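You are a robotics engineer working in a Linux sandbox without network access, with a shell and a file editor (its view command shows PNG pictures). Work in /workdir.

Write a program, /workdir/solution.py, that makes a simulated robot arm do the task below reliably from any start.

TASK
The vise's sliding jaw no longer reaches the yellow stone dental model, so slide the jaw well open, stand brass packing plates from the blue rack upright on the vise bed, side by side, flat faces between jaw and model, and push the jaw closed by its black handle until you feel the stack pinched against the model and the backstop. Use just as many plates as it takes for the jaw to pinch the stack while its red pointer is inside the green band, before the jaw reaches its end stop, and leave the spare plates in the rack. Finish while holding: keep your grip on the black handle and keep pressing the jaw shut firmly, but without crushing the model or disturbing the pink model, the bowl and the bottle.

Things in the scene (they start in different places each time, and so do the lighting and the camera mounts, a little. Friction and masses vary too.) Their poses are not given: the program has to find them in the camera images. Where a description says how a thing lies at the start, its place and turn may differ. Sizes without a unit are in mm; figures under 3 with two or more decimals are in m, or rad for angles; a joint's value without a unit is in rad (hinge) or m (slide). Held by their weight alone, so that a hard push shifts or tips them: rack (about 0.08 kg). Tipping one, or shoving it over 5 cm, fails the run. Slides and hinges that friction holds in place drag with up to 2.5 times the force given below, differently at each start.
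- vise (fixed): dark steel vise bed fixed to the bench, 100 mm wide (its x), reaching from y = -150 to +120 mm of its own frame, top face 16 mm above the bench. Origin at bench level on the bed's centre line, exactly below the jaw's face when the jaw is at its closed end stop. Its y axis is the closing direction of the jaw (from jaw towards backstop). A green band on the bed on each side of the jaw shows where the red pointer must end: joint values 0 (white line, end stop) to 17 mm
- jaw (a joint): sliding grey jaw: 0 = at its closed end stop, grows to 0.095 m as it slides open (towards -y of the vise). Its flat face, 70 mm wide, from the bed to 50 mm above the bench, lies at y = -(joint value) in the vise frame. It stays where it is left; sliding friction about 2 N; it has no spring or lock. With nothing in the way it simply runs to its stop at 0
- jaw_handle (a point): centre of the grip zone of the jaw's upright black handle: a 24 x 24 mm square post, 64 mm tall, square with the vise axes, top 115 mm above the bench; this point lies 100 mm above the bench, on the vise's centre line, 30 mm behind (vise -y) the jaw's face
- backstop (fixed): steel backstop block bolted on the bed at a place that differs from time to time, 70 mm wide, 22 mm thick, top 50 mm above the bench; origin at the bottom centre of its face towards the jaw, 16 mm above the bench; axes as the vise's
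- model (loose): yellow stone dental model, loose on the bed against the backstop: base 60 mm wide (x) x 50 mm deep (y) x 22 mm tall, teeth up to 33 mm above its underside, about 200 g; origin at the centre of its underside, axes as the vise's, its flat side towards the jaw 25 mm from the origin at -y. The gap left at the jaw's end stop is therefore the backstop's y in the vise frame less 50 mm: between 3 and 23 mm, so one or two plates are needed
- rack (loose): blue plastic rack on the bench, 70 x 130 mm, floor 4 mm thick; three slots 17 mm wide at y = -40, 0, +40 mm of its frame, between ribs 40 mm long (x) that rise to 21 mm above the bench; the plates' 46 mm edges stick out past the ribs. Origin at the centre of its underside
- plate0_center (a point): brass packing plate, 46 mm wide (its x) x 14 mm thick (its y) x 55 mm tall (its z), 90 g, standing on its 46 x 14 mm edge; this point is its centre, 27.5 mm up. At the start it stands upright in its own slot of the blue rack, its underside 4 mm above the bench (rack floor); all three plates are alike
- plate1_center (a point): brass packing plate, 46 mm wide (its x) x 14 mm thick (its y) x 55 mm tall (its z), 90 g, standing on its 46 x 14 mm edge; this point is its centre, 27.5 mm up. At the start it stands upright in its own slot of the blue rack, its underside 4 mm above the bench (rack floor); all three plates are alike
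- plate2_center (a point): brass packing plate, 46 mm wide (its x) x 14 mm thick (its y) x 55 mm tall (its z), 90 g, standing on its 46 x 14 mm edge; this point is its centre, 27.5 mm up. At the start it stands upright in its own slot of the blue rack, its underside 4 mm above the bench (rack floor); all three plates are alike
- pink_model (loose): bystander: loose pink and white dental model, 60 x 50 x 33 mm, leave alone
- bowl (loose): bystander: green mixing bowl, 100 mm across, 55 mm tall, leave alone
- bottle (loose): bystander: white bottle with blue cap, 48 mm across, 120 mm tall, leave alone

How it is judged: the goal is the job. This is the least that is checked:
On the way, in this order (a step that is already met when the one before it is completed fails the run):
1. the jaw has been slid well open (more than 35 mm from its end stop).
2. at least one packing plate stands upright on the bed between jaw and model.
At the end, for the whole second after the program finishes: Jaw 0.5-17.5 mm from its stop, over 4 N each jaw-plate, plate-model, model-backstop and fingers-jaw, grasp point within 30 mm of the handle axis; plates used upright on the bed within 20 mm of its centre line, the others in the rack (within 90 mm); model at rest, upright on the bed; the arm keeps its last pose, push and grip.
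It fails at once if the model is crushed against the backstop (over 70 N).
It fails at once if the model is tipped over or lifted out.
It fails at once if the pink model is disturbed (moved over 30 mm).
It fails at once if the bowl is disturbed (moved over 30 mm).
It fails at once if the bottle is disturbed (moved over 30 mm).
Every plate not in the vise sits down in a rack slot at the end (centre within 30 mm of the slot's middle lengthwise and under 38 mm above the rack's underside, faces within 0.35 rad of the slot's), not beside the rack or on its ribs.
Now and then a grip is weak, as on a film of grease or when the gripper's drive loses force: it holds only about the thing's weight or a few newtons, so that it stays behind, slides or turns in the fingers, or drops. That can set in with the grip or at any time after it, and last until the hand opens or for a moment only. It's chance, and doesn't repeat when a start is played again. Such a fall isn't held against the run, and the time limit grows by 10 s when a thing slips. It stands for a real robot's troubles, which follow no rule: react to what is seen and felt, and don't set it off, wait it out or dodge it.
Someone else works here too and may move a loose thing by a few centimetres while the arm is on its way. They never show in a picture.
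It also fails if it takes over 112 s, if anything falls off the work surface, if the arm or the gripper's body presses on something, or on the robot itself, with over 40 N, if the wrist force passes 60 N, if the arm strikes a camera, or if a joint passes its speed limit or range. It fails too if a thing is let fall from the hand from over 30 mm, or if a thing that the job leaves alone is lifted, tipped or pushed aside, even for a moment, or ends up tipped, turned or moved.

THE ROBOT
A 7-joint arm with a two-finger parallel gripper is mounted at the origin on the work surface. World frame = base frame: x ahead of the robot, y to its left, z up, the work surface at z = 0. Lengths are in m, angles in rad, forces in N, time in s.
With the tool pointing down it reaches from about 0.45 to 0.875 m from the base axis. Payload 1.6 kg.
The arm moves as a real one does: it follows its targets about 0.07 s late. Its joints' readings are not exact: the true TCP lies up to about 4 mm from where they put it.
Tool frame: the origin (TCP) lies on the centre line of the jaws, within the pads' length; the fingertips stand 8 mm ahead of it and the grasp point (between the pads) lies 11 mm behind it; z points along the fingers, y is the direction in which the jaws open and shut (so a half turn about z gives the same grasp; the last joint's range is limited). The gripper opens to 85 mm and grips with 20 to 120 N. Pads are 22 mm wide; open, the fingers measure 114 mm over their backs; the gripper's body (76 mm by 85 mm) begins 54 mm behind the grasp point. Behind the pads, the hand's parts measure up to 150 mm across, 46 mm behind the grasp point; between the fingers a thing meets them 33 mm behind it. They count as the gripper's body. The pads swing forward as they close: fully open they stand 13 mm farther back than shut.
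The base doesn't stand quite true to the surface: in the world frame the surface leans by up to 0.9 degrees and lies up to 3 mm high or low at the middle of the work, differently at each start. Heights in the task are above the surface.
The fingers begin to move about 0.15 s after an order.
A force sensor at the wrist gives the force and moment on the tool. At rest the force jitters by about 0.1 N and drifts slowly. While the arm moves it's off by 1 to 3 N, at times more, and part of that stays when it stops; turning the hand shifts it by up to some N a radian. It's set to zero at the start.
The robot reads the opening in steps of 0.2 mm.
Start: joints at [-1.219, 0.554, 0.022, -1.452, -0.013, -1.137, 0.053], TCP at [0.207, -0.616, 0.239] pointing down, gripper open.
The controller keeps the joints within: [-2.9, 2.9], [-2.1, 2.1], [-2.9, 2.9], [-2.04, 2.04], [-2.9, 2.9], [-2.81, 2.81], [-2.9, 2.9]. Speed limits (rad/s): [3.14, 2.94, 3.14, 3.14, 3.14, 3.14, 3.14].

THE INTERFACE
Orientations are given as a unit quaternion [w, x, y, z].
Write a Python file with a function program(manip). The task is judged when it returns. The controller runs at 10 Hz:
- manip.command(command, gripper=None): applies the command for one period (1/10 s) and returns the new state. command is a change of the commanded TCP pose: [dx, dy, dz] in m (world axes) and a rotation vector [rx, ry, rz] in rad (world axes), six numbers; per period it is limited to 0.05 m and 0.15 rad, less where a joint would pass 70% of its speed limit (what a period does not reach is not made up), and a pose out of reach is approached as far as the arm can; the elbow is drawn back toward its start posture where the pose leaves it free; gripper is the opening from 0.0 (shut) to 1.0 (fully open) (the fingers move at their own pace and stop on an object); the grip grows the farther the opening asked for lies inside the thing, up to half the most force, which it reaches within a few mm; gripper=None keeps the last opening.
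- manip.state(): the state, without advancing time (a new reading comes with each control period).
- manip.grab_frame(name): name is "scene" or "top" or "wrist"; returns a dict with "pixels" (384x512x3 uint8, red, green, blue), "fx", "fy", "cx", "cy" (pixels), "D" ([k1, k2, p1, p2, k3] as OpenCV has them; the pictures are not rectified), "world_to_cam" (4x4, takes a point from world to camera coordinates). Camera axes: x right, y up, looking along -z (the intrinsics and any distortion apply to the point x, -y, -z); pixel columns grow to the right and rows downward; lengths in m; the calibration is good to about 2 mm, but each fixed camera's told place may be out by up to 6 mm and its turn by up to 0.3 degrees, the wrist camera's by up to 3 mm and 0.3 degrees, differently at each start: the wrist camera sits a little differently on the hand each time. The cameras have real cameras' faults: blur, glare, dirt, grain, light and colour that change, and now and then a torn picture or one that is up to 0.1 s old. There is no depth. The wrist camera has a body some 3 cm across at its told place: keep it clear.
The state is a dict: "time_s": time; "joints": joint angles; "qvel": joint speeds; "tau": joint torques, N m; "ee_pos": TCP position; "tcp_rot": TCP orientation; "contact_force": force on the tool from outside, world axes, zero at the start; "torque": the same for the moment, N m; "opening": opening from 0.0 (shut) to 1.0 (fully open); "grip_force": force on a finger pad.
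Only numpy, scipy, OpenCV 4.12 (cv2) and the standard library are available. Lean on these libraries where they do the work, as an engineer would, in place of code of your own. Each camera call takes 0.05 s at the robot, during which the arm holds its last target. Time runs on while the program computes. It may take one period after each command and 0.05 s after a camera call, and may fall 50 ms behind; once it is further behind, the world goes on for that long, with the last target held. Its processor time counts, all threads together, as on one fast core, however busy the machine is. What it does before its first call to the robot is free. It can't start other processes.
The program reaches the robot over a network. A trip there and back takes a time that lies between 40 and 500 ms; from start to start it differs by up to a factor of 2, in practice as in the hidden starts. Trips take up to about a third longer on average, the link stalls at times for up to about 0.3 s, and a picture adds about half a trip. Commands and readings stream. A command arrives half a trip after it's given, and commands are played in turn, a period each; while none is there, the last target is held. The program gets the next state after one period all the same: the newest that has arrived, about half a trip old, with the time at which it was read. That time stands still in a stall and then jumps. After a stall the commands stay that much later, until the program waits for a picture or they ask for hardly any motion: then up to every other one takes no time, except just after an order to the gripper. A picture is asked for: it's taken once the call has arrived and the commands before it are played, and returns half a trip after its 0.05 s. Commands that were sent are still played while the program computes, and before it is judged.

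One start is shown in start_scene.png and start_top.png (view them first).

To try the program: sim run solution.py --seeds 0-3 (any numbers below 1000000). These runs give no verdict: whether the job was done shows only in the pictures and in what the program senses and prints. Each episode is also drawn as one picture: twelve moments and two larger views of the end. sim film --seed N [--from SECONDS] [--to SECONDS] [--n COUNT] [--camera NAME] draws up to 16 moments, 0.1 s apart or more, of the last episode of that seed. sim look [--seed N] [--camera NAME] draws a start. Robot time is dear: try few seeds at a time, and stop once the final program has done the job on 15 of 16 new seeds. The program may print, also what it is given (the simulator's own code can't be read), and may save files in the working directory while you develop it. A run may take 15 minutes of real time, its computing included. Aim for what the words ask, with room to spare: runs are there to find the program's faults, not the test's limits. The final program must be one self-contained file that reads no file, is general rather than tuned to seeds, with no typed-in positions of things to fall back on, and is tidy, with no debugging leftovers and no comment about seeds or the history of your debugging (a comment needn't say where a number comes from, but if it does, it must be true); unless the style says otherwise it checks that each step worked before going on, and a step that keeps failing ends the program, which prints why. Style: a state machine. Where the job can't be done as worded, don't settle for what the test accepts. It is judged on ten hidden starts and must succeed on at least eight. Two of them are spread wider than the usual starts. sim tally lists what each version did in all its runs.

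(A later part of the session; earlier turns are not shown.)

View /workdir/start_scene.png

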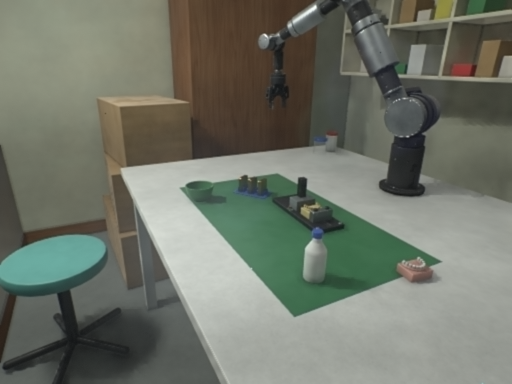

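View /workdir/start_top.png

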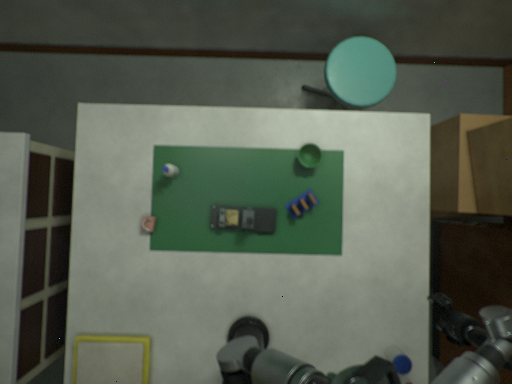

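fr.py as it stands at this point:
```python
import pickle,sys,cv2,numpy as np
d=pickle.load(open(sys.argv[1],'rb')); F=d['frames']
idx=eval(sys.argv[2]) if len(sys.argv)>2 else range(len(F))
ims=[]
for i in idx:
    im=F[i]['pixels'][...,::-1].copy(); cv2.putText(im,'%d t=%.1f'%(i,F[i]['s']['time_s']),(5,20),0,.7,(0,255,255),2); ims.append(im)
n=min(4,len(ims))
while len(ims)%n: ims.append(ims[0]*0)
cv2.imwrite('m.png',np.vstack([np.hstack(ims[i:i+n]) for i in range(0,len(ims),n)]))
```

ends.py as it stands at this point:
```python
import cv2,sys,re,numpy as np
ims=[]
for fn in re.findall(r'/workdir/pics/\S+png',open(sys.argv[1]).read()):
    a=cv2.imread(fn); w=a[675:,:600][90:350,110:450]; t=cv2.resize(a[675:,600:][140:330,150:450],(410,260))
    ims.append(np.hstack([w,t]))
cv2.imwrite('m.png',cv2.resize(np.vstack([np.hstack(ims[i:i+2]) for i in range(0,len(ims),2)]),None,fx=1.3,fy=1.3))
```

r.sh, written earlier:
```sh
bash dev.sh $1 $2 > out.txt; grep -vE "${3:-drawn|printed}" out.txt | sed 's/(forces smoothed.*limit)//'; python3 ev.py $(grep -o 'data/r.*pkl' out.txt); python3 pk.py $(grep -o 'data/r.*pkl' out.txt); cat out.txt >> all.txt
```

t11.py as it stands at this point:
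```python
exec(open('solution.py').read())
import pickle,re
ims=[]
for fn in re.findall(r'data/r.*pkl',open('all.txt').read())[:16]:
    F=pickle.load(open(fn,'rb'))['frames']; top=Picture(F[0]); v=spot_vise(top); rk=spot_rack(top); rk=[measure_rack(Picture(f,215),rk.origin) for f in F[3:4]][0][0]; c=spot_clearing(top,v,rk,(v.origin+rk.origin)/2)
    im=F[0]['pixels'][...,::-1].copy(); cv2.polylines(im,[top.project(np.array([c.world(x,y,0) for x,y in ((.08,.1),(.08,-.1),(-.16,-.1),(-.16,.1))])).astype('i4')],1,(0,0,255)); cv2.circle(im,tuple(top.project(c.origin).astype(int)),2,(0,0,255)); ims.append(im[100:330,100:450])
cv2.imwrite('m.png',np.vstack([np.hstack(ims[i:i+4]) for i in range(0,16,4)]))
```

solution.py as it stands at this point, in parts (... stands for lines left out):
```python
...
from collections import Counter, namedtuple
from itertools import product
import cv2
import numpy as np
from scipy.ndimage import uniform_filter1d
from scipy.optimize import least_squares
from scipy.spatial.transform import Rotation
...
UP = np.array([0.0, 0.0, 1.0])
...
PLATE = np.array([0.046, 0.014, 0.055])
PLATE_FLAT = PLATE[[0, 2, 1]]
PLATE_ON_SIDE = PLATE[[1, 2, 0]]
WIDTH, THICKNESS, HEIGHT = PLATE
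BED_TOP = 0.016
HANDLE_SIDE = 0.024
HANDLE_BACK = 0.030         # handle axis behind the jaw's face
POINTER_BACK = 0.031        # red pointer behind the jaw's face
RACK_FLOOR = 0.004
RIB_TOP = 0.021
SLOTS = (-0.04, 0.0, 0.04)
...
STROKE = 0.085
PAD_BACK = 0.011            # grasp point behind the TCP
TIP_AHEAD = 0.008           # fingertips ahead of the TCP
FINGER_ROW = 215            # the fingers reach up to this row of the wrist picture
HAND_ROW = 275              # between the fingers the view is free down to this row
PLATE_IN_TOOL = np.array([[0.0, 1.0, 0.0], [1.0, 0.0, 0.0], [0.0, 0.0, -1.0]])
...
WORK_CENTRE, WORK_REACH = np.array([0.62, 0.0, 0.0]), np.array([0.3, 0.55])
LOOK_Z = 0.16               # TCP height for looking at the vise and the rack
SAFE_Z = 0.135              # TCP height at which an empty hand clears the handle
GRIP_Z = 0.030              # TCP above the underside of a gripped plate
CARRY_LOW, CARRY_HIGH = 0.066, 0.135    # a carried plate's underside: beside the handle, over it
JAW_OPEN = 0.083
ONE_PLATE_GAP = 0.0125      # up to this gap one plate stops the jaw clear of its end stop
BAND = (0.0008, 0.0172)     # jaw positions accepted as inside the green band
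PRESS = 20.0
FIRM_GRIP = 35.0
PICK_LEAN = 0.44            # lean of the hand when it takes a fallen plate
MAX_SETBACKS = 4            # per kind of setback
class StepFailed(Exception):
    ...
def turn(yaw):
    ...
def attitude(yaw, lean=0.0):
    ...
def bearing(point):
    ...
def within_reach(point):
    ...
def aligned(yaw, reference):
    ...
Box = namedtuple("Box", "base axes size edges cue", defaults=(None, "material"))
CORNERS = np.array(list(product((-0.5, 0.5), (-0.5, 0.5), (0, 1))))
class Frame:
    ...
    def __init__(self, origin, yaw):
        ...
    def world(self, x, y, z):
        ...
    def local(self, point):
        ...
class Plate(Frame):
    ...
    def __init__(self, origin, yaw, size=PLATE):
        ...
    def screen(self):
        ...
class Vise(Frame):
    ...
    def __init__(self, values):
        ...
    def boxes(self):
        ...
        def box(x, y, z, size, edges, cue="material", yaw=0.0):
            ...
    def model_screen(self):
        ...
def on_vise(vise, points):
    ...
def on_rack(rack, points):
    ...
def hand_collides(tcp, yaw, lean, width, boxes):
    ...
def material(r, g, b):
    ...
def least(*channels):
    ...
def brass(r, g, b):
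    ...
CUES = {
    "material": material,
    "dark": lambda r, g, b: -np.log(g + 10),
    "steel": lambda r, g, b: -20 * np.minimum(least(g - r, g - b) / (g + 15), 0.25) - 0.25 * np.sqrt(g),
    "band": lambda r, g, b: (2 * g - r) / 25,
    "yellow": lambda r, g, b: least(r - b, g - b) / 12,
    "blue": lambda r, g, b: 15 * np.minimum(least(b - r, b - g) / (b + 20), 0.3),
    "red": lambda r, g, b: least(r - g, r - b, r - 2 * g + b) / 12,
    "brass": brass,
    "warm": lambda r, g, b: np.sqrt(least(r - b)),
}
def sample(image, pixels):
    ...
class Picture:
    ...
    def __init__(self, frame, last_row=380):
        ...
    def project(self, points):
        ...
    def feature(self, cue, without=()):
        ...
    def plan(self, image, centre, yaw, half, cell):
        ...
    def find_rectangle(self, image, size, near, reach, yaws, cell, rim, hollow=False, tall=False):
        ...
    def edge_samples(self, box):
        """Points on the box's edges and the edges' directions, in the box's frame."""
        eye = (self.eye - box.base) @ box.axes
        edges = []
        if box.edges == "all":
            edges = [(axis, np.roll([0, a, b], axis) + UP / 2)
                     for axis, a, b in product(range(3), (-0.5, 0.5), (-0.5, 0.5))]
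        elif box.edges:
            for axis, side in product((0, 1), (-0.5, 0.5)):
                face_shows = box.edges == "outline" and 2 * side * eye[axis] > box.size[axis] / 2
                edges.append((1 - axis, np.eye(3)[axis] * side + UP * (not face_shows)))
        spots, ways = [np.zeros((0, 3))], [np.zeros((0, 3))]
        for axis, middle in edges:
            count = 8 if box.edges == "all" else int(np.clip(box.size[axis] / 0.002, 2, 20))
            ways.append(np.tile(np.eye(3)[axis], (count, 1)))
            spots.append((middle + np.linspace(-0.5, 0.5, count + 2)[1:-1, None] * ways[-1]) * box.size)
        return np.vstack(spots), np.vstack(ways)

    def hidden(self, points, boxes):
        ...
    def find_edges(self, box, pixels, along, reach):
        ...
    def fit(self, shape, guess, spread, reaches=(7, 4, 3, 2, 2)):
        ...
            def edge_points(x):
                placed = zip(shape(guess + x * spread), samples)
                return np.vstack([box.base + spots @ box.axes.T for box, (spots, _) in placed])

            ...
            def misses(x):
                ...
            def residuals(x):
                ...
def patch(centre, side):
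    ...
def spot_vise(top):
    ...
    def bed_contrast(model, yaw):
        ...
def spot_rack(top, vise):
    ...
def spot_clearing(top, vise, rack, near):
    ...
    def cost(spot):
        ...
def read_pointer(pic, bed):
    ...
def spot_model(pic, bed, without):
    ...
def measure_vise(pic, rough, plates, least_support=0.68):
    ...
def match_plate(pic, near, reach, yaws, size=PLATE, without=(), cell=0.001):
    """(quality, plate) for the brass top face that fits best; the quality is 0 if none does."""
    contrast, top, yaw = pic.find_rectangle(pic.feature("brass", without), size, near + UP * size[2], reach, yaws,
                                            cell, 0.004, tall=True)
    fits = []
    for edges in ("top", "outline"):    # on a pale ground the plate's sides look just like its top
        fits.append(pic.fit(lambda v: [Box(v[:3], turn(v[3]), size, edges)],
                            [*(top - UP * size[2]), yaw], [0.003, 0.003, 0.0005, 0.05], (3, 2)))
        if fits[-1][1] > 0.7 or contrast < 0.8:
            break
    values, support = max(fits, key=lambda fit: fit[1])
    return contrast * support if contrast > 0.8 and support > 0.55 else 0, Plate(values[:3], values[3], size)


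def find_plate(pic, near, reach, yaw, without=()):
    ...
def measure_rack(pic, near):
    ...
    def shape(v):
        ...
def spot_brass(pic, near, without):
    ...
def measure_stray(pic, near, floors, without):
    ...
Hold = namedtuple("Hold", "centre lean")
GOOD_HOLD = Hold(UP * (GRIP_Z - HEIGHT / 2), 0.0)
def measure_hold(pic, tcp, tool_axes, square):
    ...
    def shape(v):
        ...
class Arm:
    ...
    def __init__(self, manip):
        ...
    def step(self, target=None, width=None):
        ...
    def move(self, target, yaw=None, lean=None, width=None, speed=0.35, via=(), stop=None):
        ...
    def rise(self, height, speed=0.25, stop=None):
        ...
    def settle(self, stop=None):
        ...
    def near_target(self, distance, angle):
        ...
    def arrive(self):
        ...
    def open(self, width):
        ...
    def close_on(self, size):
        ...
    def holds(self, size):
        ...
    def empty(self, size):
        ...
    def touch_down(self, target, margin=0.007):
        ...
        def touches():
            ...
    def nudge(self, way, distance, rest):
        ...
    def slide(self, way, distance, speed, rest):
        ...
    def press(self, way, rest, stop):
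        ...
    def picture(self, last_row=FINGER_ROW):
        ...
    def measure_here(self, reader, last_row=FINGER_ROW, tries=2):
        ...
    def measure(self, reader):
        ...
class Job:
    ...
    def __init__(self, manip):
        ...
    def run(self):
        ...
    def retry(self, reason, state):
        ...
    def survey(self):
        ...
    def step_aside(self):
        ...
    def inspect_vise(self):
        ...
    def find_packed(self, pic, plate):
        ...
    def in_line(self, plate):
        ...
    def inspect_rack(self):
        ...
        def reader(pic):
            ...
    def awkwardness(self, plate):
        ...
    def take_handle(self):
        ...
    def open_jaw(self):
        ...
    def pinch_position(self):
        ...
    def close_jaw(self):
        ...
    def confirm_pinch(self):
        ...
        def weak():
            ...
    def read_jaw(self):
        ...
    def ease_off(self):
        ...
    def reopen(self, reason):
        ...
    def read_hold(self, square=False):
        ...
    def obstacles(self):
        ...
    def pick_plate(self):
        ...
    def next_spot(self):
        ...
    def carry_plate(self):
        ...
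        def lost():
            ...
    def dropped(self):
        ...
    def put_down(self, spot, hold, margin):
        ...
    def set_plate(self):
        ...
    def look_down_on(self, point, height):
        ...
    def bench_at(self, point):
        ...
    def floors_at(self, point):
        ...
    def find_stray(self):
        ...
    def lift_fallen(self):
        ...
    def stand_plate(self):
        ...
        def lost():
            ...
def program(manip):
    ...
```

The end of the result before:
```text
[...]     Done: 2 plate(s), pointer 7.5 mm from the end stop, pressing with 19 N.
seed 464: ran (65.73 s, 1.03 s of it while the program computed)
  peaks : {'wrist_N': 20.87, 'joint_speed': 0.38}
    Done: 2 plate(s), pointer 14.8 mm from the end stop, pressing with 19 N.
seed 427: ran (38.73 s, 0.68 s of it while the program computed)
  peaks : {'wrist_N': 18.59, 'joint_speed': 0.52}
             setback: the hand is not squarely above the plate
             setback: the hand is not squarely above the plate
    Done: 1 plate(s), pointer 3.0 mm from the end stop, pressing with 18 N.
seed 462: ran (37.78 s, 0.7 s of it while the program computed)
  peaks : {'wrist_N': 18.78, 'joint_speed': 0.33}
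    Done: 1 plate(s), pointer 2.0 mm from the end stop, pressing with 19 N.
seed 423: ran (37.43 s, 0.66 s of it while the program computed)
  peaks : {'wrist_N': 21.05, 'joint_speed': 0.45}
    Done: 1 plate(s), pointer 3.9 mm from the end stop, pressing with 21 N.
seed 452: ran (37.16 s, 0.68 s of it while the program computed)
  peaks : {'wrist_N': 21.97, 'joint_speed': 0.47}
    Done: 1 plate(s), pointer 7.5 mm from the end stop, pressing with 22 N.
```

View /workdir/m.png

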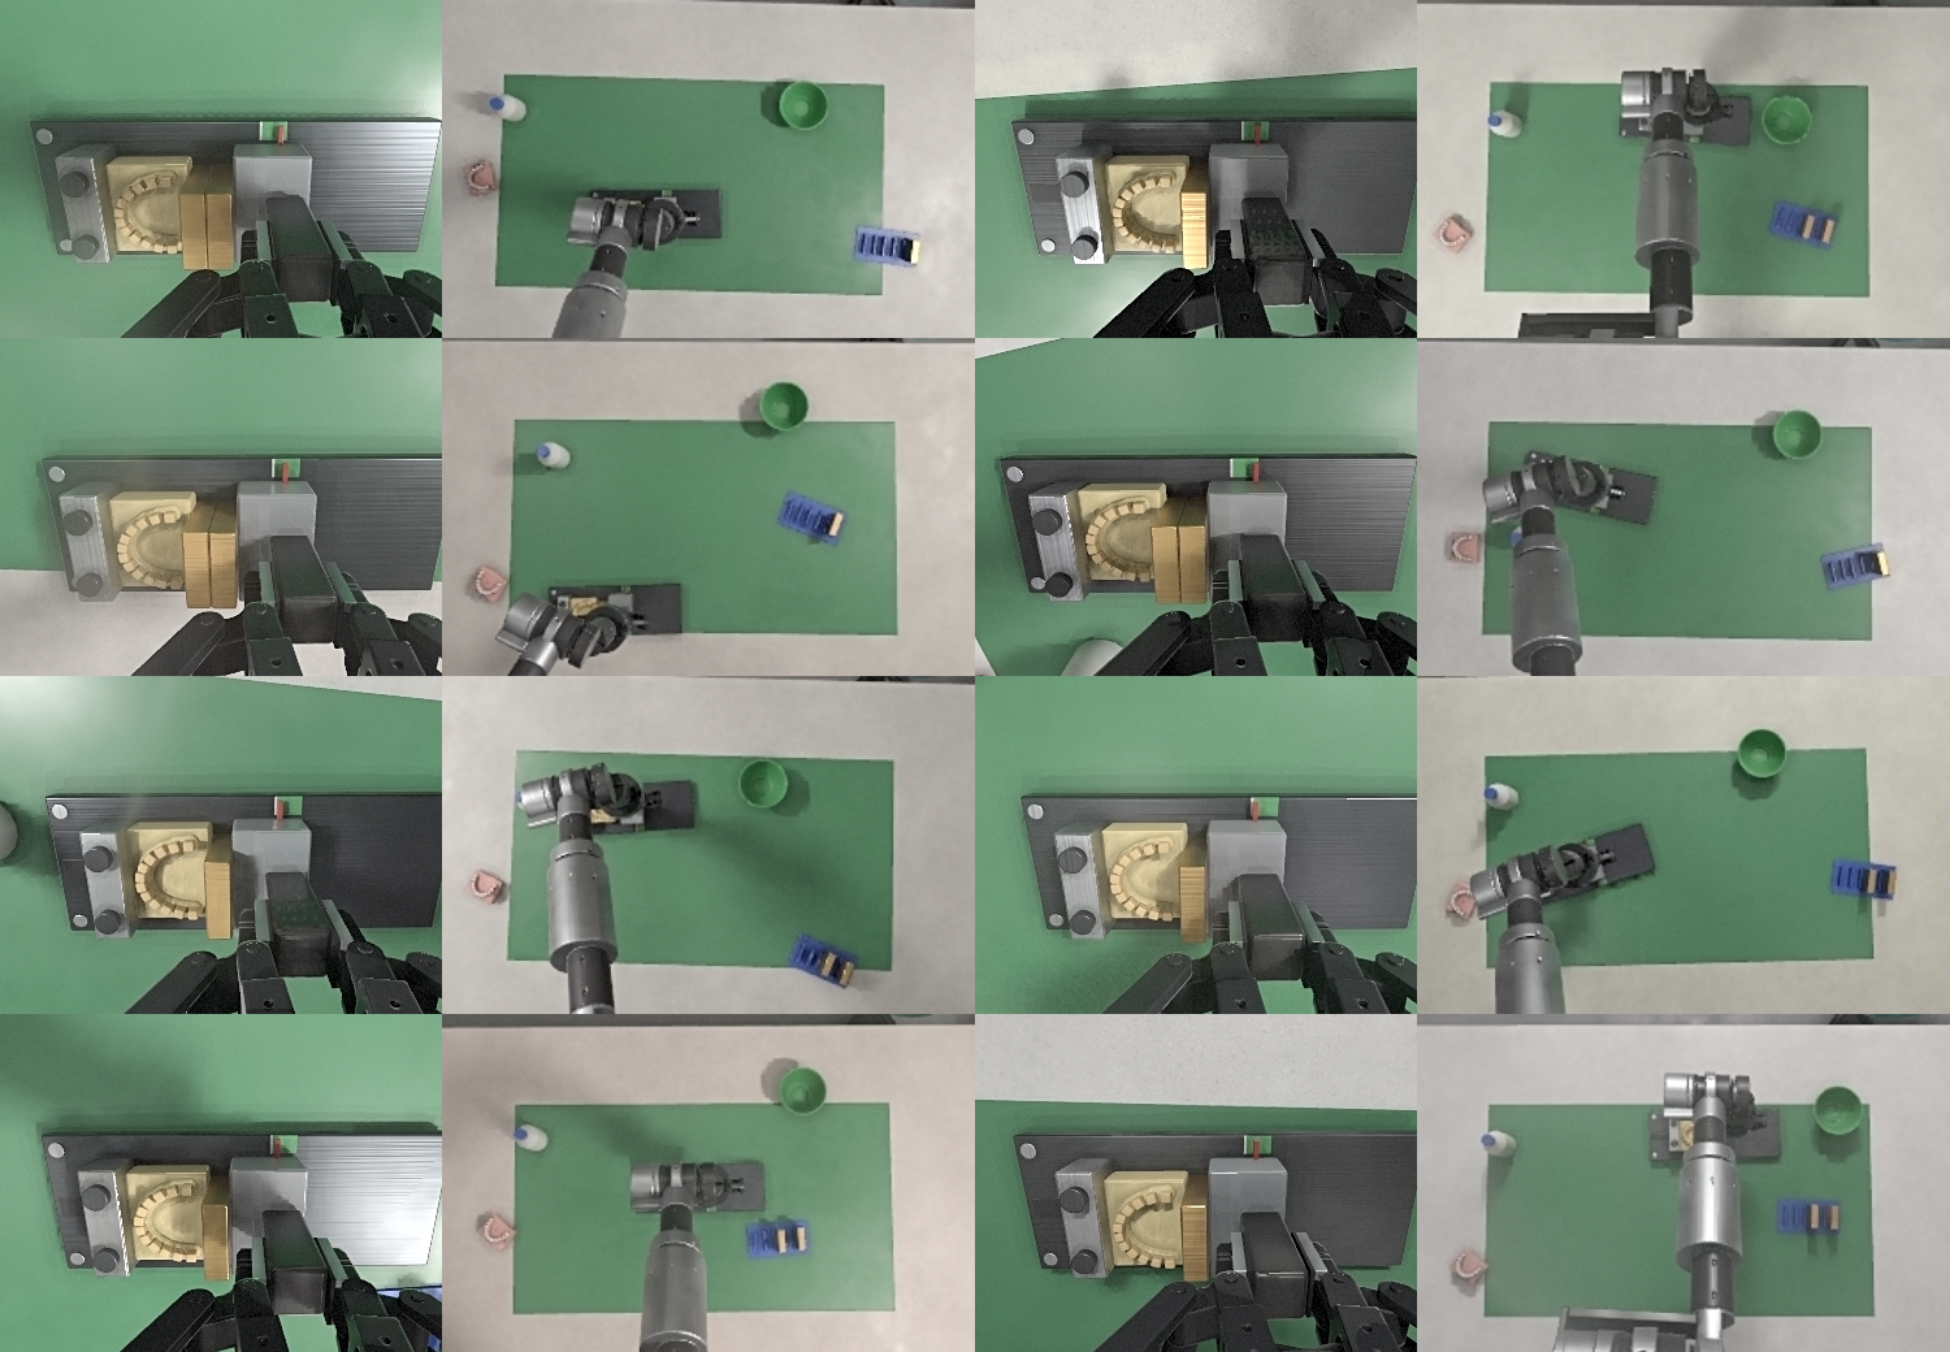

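```bash
cd /workdir; cat > hk.py <<'E'
_mp = match_plate
def match_plate(*a, **k):
    q, p = _mp(*a, **k); print('      mp', round(q, 1), _sup[0], p.origin * 1e3, round(p.yaw, 3)); return q, p
E
bash r.sh 427 hk.py 'drawn|printed' | sed -n 8,26p;  L=$(grep -o 'data/r.*pkl' out.txt); python3 fr.py $L '[3,4,5,6]';python3 -c "
import cv2;a=cv2.imread('m.png');cv2.imwrite('m.png',cv2.resize(cv2.hconcat([a[50:290,512*i+190:512*i+390] for i in range(4)]),None,fx=2.4,fy=2.4))"
```

View /workdir/m.png

```text
          # measure_vise 0.9 [0.664 0.192 0.004] yaw 0.095 q 82.9 gap 11.4 mx 2.8
     10.7 s  inspect_rack
          mp 4.3 0.98 [ 370.928 -200.928    9.023] 2.779
          mp 3.0 0.7 [ 358.502 -239.009    9.12 ] 2.784
          # find_plate low 0.7
          mp 3.8 0.87 [ 341.265 -275.742    8.937] 2.788
          # measure_rack [ 0.357 -0.239  0.005] 2.77 n3
     13.8 s  pick_plate
          mp 3.5 0.72 [ 370.67  -201.149    9.566] 2.776
          # find_plate low 0.72
          # measure_hold 0.76 [ 1.816 -1.837 -0.918] -0.00
             setback: no firm grip on the plate
     18.9 s  pick_plate
          mp 3.2 0.67 [ 368.808 -203.011    9.614] 2.826
          # find_plate low 0.67
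          # measure_hold 0.81 [ 3.79  -1.77  -0.881] -0.00
     21.9 s  carry_plate
     25.5 s  set_plate
          # measure_hold 0.89 [ 0.75  -1.503  2.547] -0.01
```

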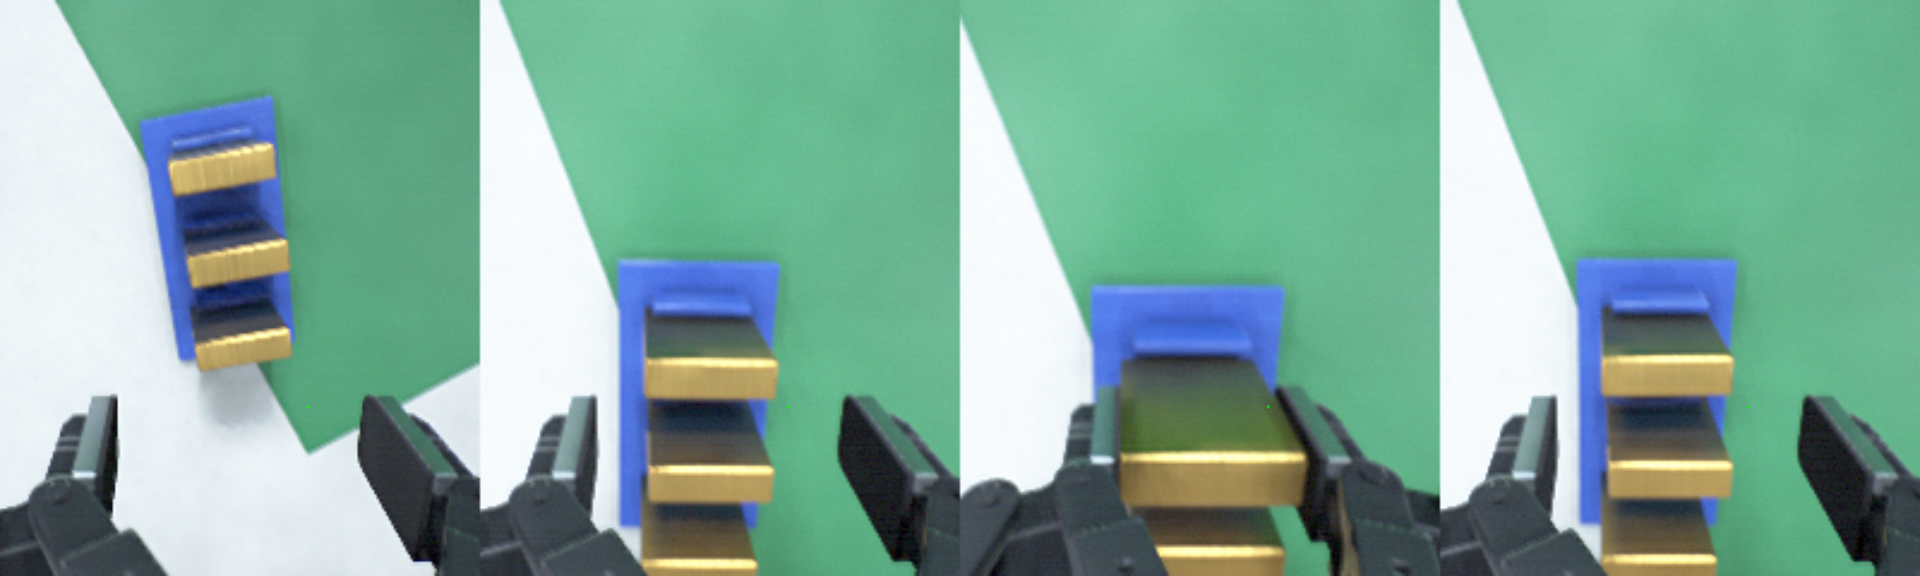

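```bash
cd /workdir; cp solution.py v2.py; python3 - <<'E'
s=open('solution.py').read()
def rep(a,b):
    global s
    assert s.count(a)==1,(a,s.count(a)); s=s.replace(a,b)
rep('''"""Points on the box's edges and the edges' directions, in the box's frame."""''','''"""Points on the box's edges, as shares of its size, and the edges' directions, in its frame."""''')
rep("spots.append((middle + np.linspace(-0.5, 0.5, count + 2)[1:-1, None] * ways[-1]) * box.size)","spots.append(middle + np.linspace(-0.5, 0.5, count + 2)[1:-1, None] * ways[-1])")
rep("box.base + spots @ box.axes.T for box, (spots, _) in placed","box.base + (spots * box.size) @ box.axes.T for box, (spots, _) in placed")
rep('''        fits.append(pic.fit(lambda v: [Box(v[:3], turn(v[3]), size, edges)],
                            [*(top - UP * size[2]), yaw], [0.003, 0.003, 0.0005, 0.05], (3, 2)))
''','''        # The last value is the bloom that makes a bright face look larger.
        fits.append(pic.fit(lambda v: [Box(v[:3], turn(v[3]), size + [v[4], v[4], 0], edges)],
                            [*(top - UP * size[2]), yaw, 0], [0.003, 0.003, 0.0005, 0.03, 0.0003], (3, 2)))
''')
open('solution.py','w').write(s)
E
cat > t14.py <<'E'
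import sys;exec(open(sys.argv[1]).read())
import pickle,re
fit=Picture.fit; S=[0]
def g(s,*a,**k):
    r=fit(s,*a,**k); S[0]=r; return r
Picture.fit=g; E=[];seen=set()
for fn in re.findall(r'data/r.*pkl',open('all.txt').read()):
    F=pickle.load(open(fn,'rb'))['frames']; top=Picture(F[0]); v=spot_vise(top); rk=spot_rack(top,v)
    r=measure_rack(Picture(F[3],215),rk.origin)
    if not r or len(r[1])<3: print('short',fn);continue
    k=tuple((r[0].origin[:2]*100).round())
    if k in seen: continue
    seen.add(k)
    for f in F[4:]:
        s=f['s']
        if s['opening']>.7 and s['ee_pos'][2]<.11:
            for p in r[1]:
                if np.hypot(*(p.origin-s['ee_pos'])[:2])<.01:
                    q=find_plate(Picture(f,215),p.origin,np.array([.045,.015]),p.yaw); E.append([abs(q.yaw-r[0].yaw),abs(q.yaw-p.yaw),S[0][1],S[0][0][-1]*1e3] if q else [9,9,0,0])
E=np.array(E);print(len(E),np.percentile(E,[0,10,50,90,100],axis=0).round(3))
E
python3 t14.py v2.py; python3 t14.py solution.py
```

```text
35 [[0.000000e+00 0.000000e+00 7.220000e-01 1.581600e+01]
 [3.000000e-03 1.000000e-03 1.000000e+00 2.882640e+02]
 [7.000000e-03 4.000000e-03 1.000000e+00 2.441916e+03]
 [2.200000e-02 2.100000e-02 1.000000e+00 2.895282e+03]
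 [5.600000e-02 4.900000e-02 1.000000e+00 3.096005e+03]]
35 [[ 0.     0.     0.981 -0.233]
 [ 0.002  0.001  1.    -0.126]
 [ 0.007  0.004  1.     0.226]
 [ 0.02   0.019  1.     0.546]
 [ 0.052  0.039  1.     0.888]]
```

```bash
cd /workdir; awk 'length>120' solution.py; md5sum solution.py; sim run solution.py --seeds 600-607 > f5.txt; grep -E "^seed.*:.*\(|peaks|setback|Done|Giving|Error|Trace|cannot" f5.txt | sed 's/(forces smoothed.*limit)//'; python3 ends.py f5.txt
```

View /workdir/m.png

```text
772db8d4755c19915b16f93eaf90a994  solution.py
seed 600: ran (65.33 s, 1.11 s of it while the program computed)
  peaks : {'wrist_N': 24.4, 'joint_speed': 0.41}
    Done: 2 plate(s), pointer 6.4 mm from the end stop, pressing with 23 N.
seed 601: ran (63.81 s, 1.16 s of it while the program computed)
  peaks : {'wrist_N': 21.67, 'joint_speed': 0.34}
    Done: 2 plate(s), pointer 11.3 mm from the end stop, pressing with 21 N.
seed 602: ran (50.92 s, 1.09 s of it while the program computed)
  peaks : {'wrist_N': 25.16, 'joint_speed': 0.68}
    Done: 2 plate(s), pointer 10.6 mm from the end stop, pressing with 21 N.
seed 603: ran (60.11 s, 1.07 s of it while the program computed)
  peaks : {'wrist_N': 21.73, 'joint_speed': 0.55}
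    Done: 2 plate(s), pointer 6.8 mm from the end stop, pressing with 19 N.
seed 604: ran (39.63 s, 0.71 s of it while the program computed)
  peaks : {'wrist_N': 21.78, 'joint_speed': 0.47}
    Done: 1 plate(s), pointer 5.4 mm from the end stop, pressing with 21 N.
seed 605: ran (37.97 s, 0.7 s of it while the program computed)
  peaks : {'wrist_N': 23.37, 'joint_speed': 0.48}
    Done: 1 plate(s), pointer 5.8 mm from the end stop, pressing with 20 N.
seed 606: ran (41.27 s, 0.81 s of it while the program computed)
  peaks : {'wrist_N': 21.18, 'joint_speed': 0.46}
    Done: 1 plate(s), pointer 10.9 mm from the end stop, pressing with 21 N.
seed 607: ran (39.96 s, 0.76 s of it while the program computed)
  peaks : {'wrist_N': 21.21, 'joint_speed': 0.51}
    Done: 1 plate(s), pointer 3.4 mm from the end stop, pressing with 21 N.
```

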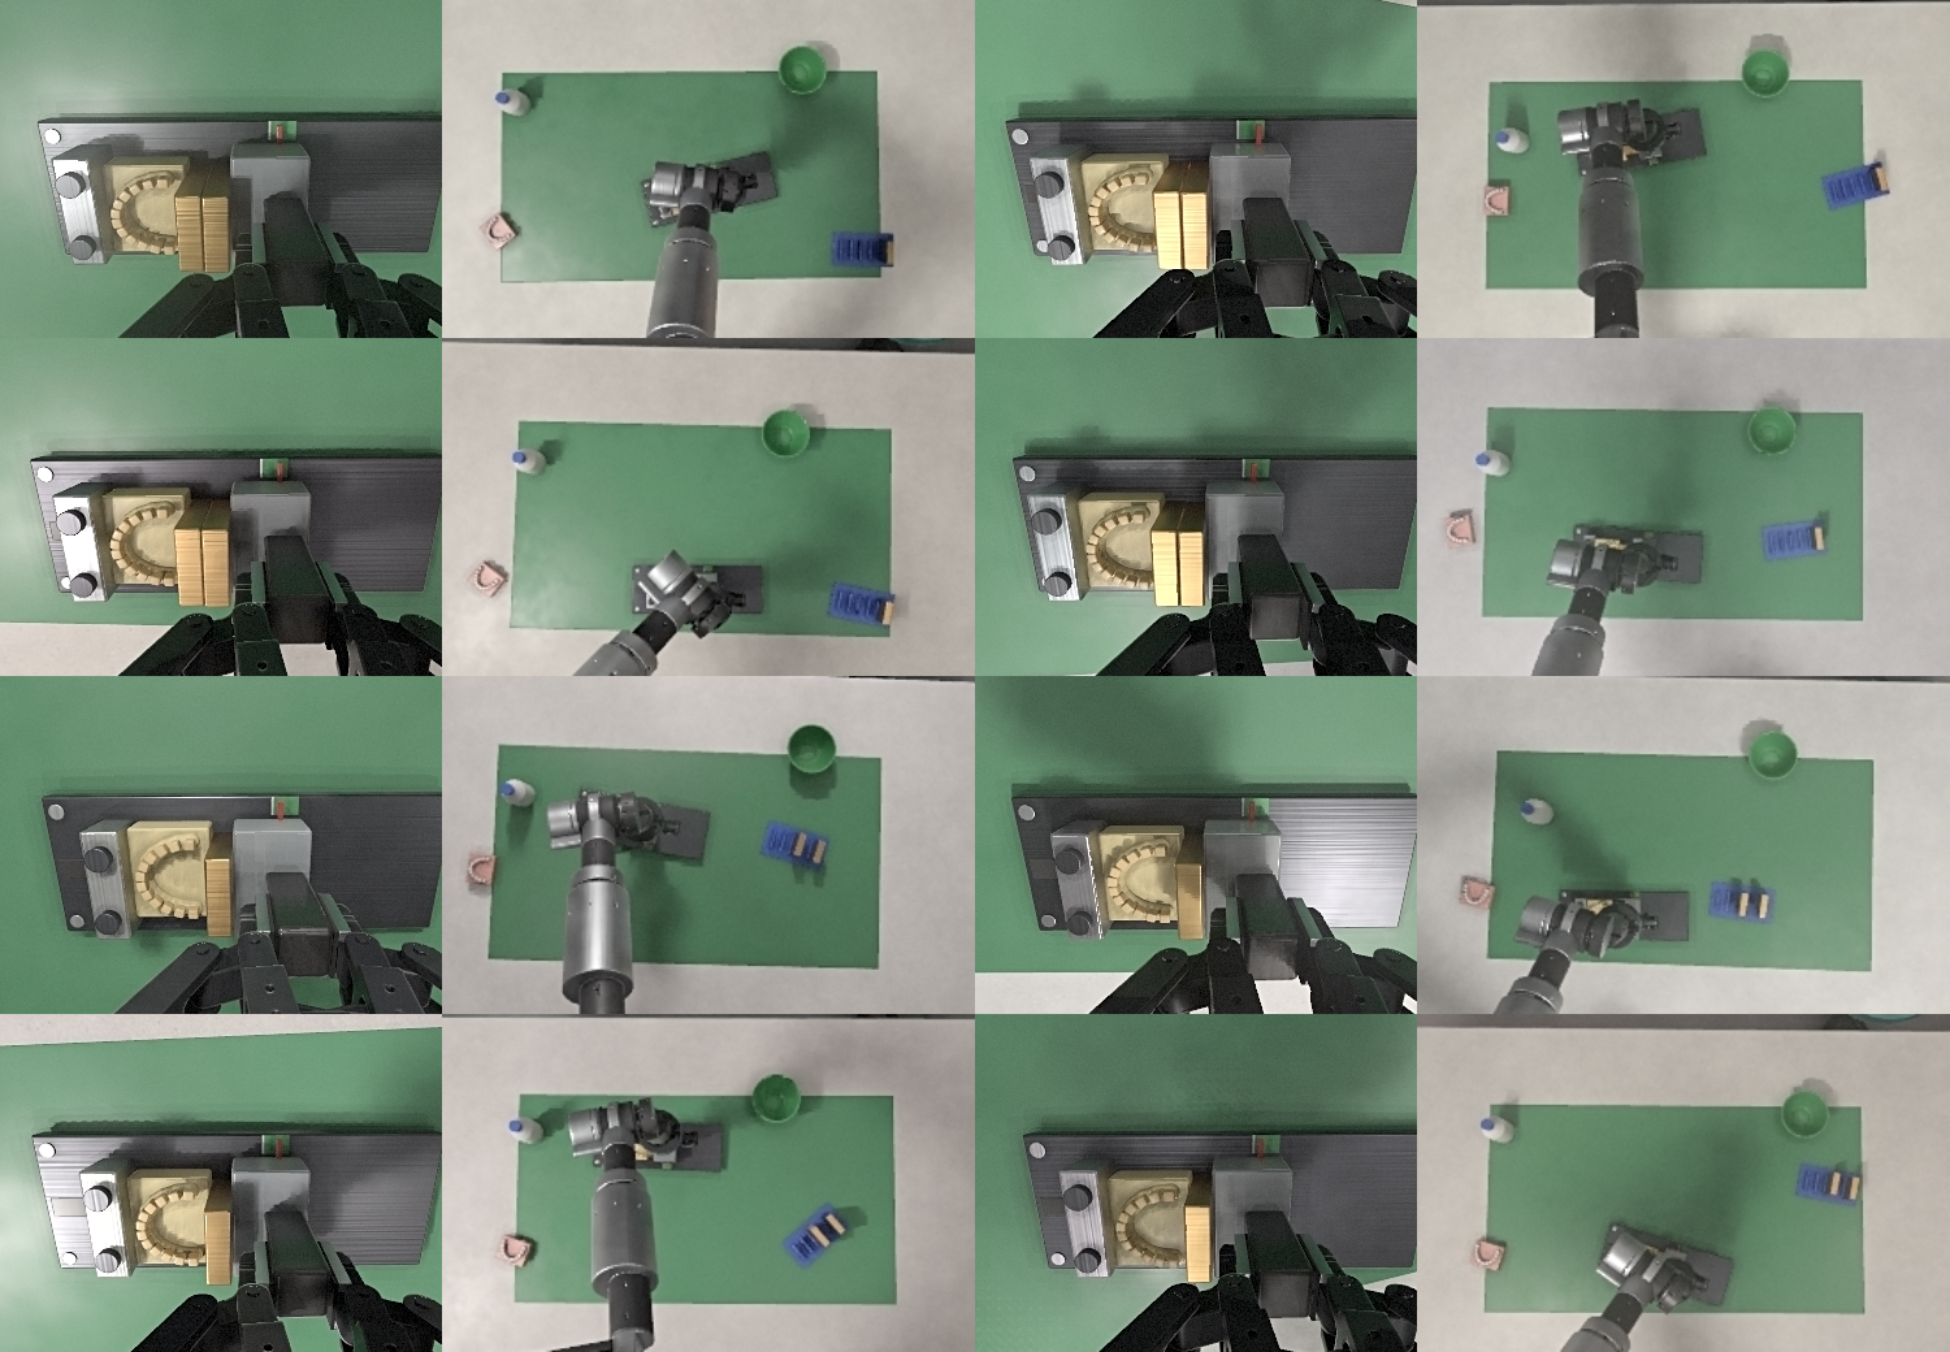

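```bash
cd /workdir; sim run solution.py --seeds 608-615 > f6.txt; grep -E "^seed.*:.*\(|peaks|setback|Done|Giving|Error|Trace|cannot" f6.txt | sed 's/(forces smoothed.*limit)//'; python3 ends.py f6.txt; md5sum solution.py; sim tally solution.py | tail -20; grep -n "seed\|open(\"\|pickle\|#.*debug" solution.py
```

View /workdir/m.png

```text
seed 608: ran (62.73 s, 1.15 s of it while the program computed)
  peaks : {'wrist_N': 19.58, 'joint_speed': 0.47}
    Done: 2 plate(s), pointer 9.4 mm from the end stop, pressing with 19 N.
seed 609: ran (46.44 s, 0.69 s of it while the program computed)
  peaks : {'wrist_N': 24.26, 'joint_speed': 0.53}
             setback: the hand is not squarely above the plate
             setback: no firm grip on the plate
    Done: 1 plate(s), pointer 9.7 mm from the end stop, pressing with 19 N.
seed 610: ran (52.63 s, 1.12 s of it while the program computed)
  peaks : {'wrist_N': 19.25, 'joint_speed': 0.51}
    Done: 2 plate(s), pointer 12.1 mm from the end stop, pressing with 19 N.
seed 611: ran (56.85 s, 1.09 s of it while the program computed)
  peaks : {'wrist_N': 21.59, 'joint_speed': 0.52}
    Done: 2 plate(s), pointer 10.7 mm from the end stop, pressing with 21 N.
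seed 612: ran (34.89 s, 0.61 s of it while the program computed)
  peaks : {'wrist_N': 28.3, 'joint_speed': 0.62}
             the pointer cannot be made out; going by the hand's travel
    Done: 1 plate(s), pointer 5.9 mm from the end stop, pressing with 19 N.
seed 613: ran (64.98 s, 1.07 s of it while the program computed)
  peaks : {'wrist_N': 20.13, 'joint_speed': 0.47}
    Done: 2 plate(s), pointer 5.8 mm from the end stop, pressing with 20 N.
seed 614: ran (48.6 s, 0.72 s of it while the program computed)
  peaks : {'wrist_N': 19.25, 'joint_speed': 0.65}
             setback: the hand is not squarely above the plate
             setback: no firm grip on the plate
    Done: 1 plate(s), pointer 6.1 mm from the end stop, pressing with 18 N.
seed 615: ran (56.3 s, 1.06 s of it while the program computed)
  peaks : {'wrist_N': 18.99, 'joint_speed': 0.46}
    Done: 2 plate(s), pointer 8.8 mm from the end stop, pressing with 19 N.
772db8d4755c19915b16f93eaf90a994  solution.py
versions 1-17: 45 runs
version 18, dev.py: 1 runs, on seeds 7; peak wrist force 21 N, highest fall 0 mm, largest shift of a thing to be left alone 0 mm
version 19, dev.py: 1 runs, on seeds 18; peak wrist force 18 N, highest fall 4 mm, largest shift of a thing to be left alone 0 mm
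version 20, dev.py: 1 runs, on seeds 12; peak wrist force 18 N, highest fall 0 mm, largest shift of a thing to be left alone 0 mm
version 21, dev.py: 1 runs, on seeds 18; peak wrist force 20 N, highest fall 0 mm, largest shift of a thing to be left alone 0 mm
version 22, solution.py: 8 runs, on seeds 100-107; peak wrist force 26 N, highest fall 0 mm, largest shift of a thing to be left alone 0 mm
version 23, solution.py: 8 runs, on seeds 200-207; peak wrist force 23 N, highest fall 0 mm, largest shift of a thing to be left alone 0 mm
version 24, dev.py: 1 runs, on seeds 200; peak wrist force 12 N, highest fall 0 mm, largest shift of a thing to be left alone 0 mm
version 25, dev.py: 1 runs, on seeds 200; peak wrist force 24 N, highest fall 0 mm, largest shift of a thing to be left alone 0 mm
version 26, solution.py: 8 runs, on seeds 300-307; peak wrist force 23 N, highest fall 2 mm, largest shift of a thing to be left alone 0 mm
version 27, solution.py: 8 runs, on seeds 305,417,423,427,431,452,462,464; peak wrist force 24 N, highest fall 0 mm, largest shift of a thing to be left alone 0 mm
version 28, dev.py: 1 runs, on seeds 427; peak wrist force 19 N, highest fall 1 mm, largest shift of a thing to be left alone 0 mm
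version 29, solution.py as it stands: 16 runs, on seeds 600-615; peak wrist force 28 N, highest fall 2 mm, largest shift of a thing to be left alone 0 mm
888:            return self.reopen("the pinch cannot be confirmed")
891:            return self.reopen("the jaw ran to its end stop")
893:            return self.reopen("the jaw stopped too early")
```

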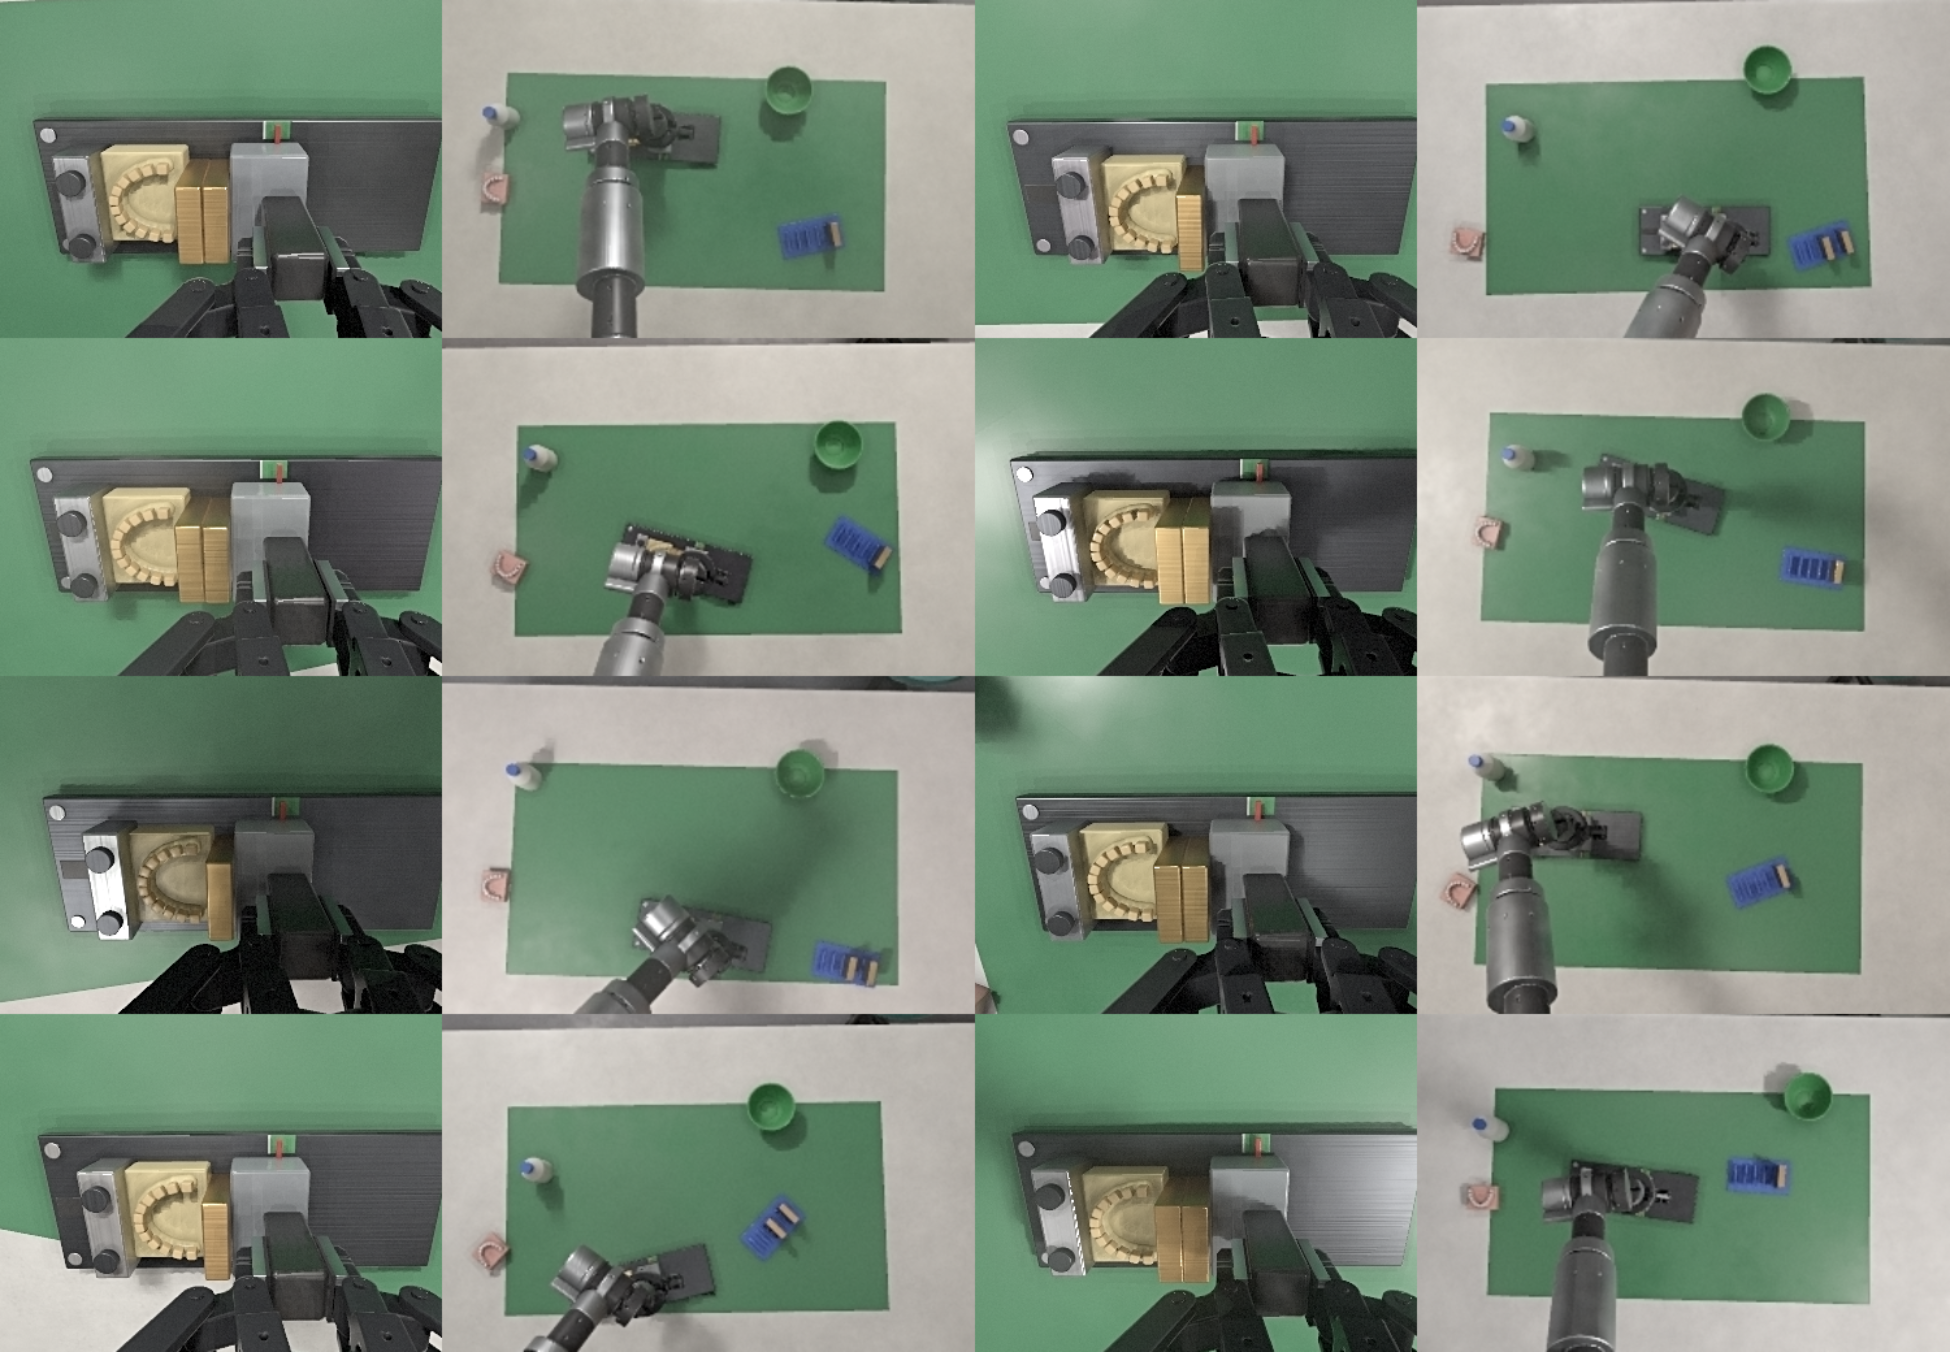

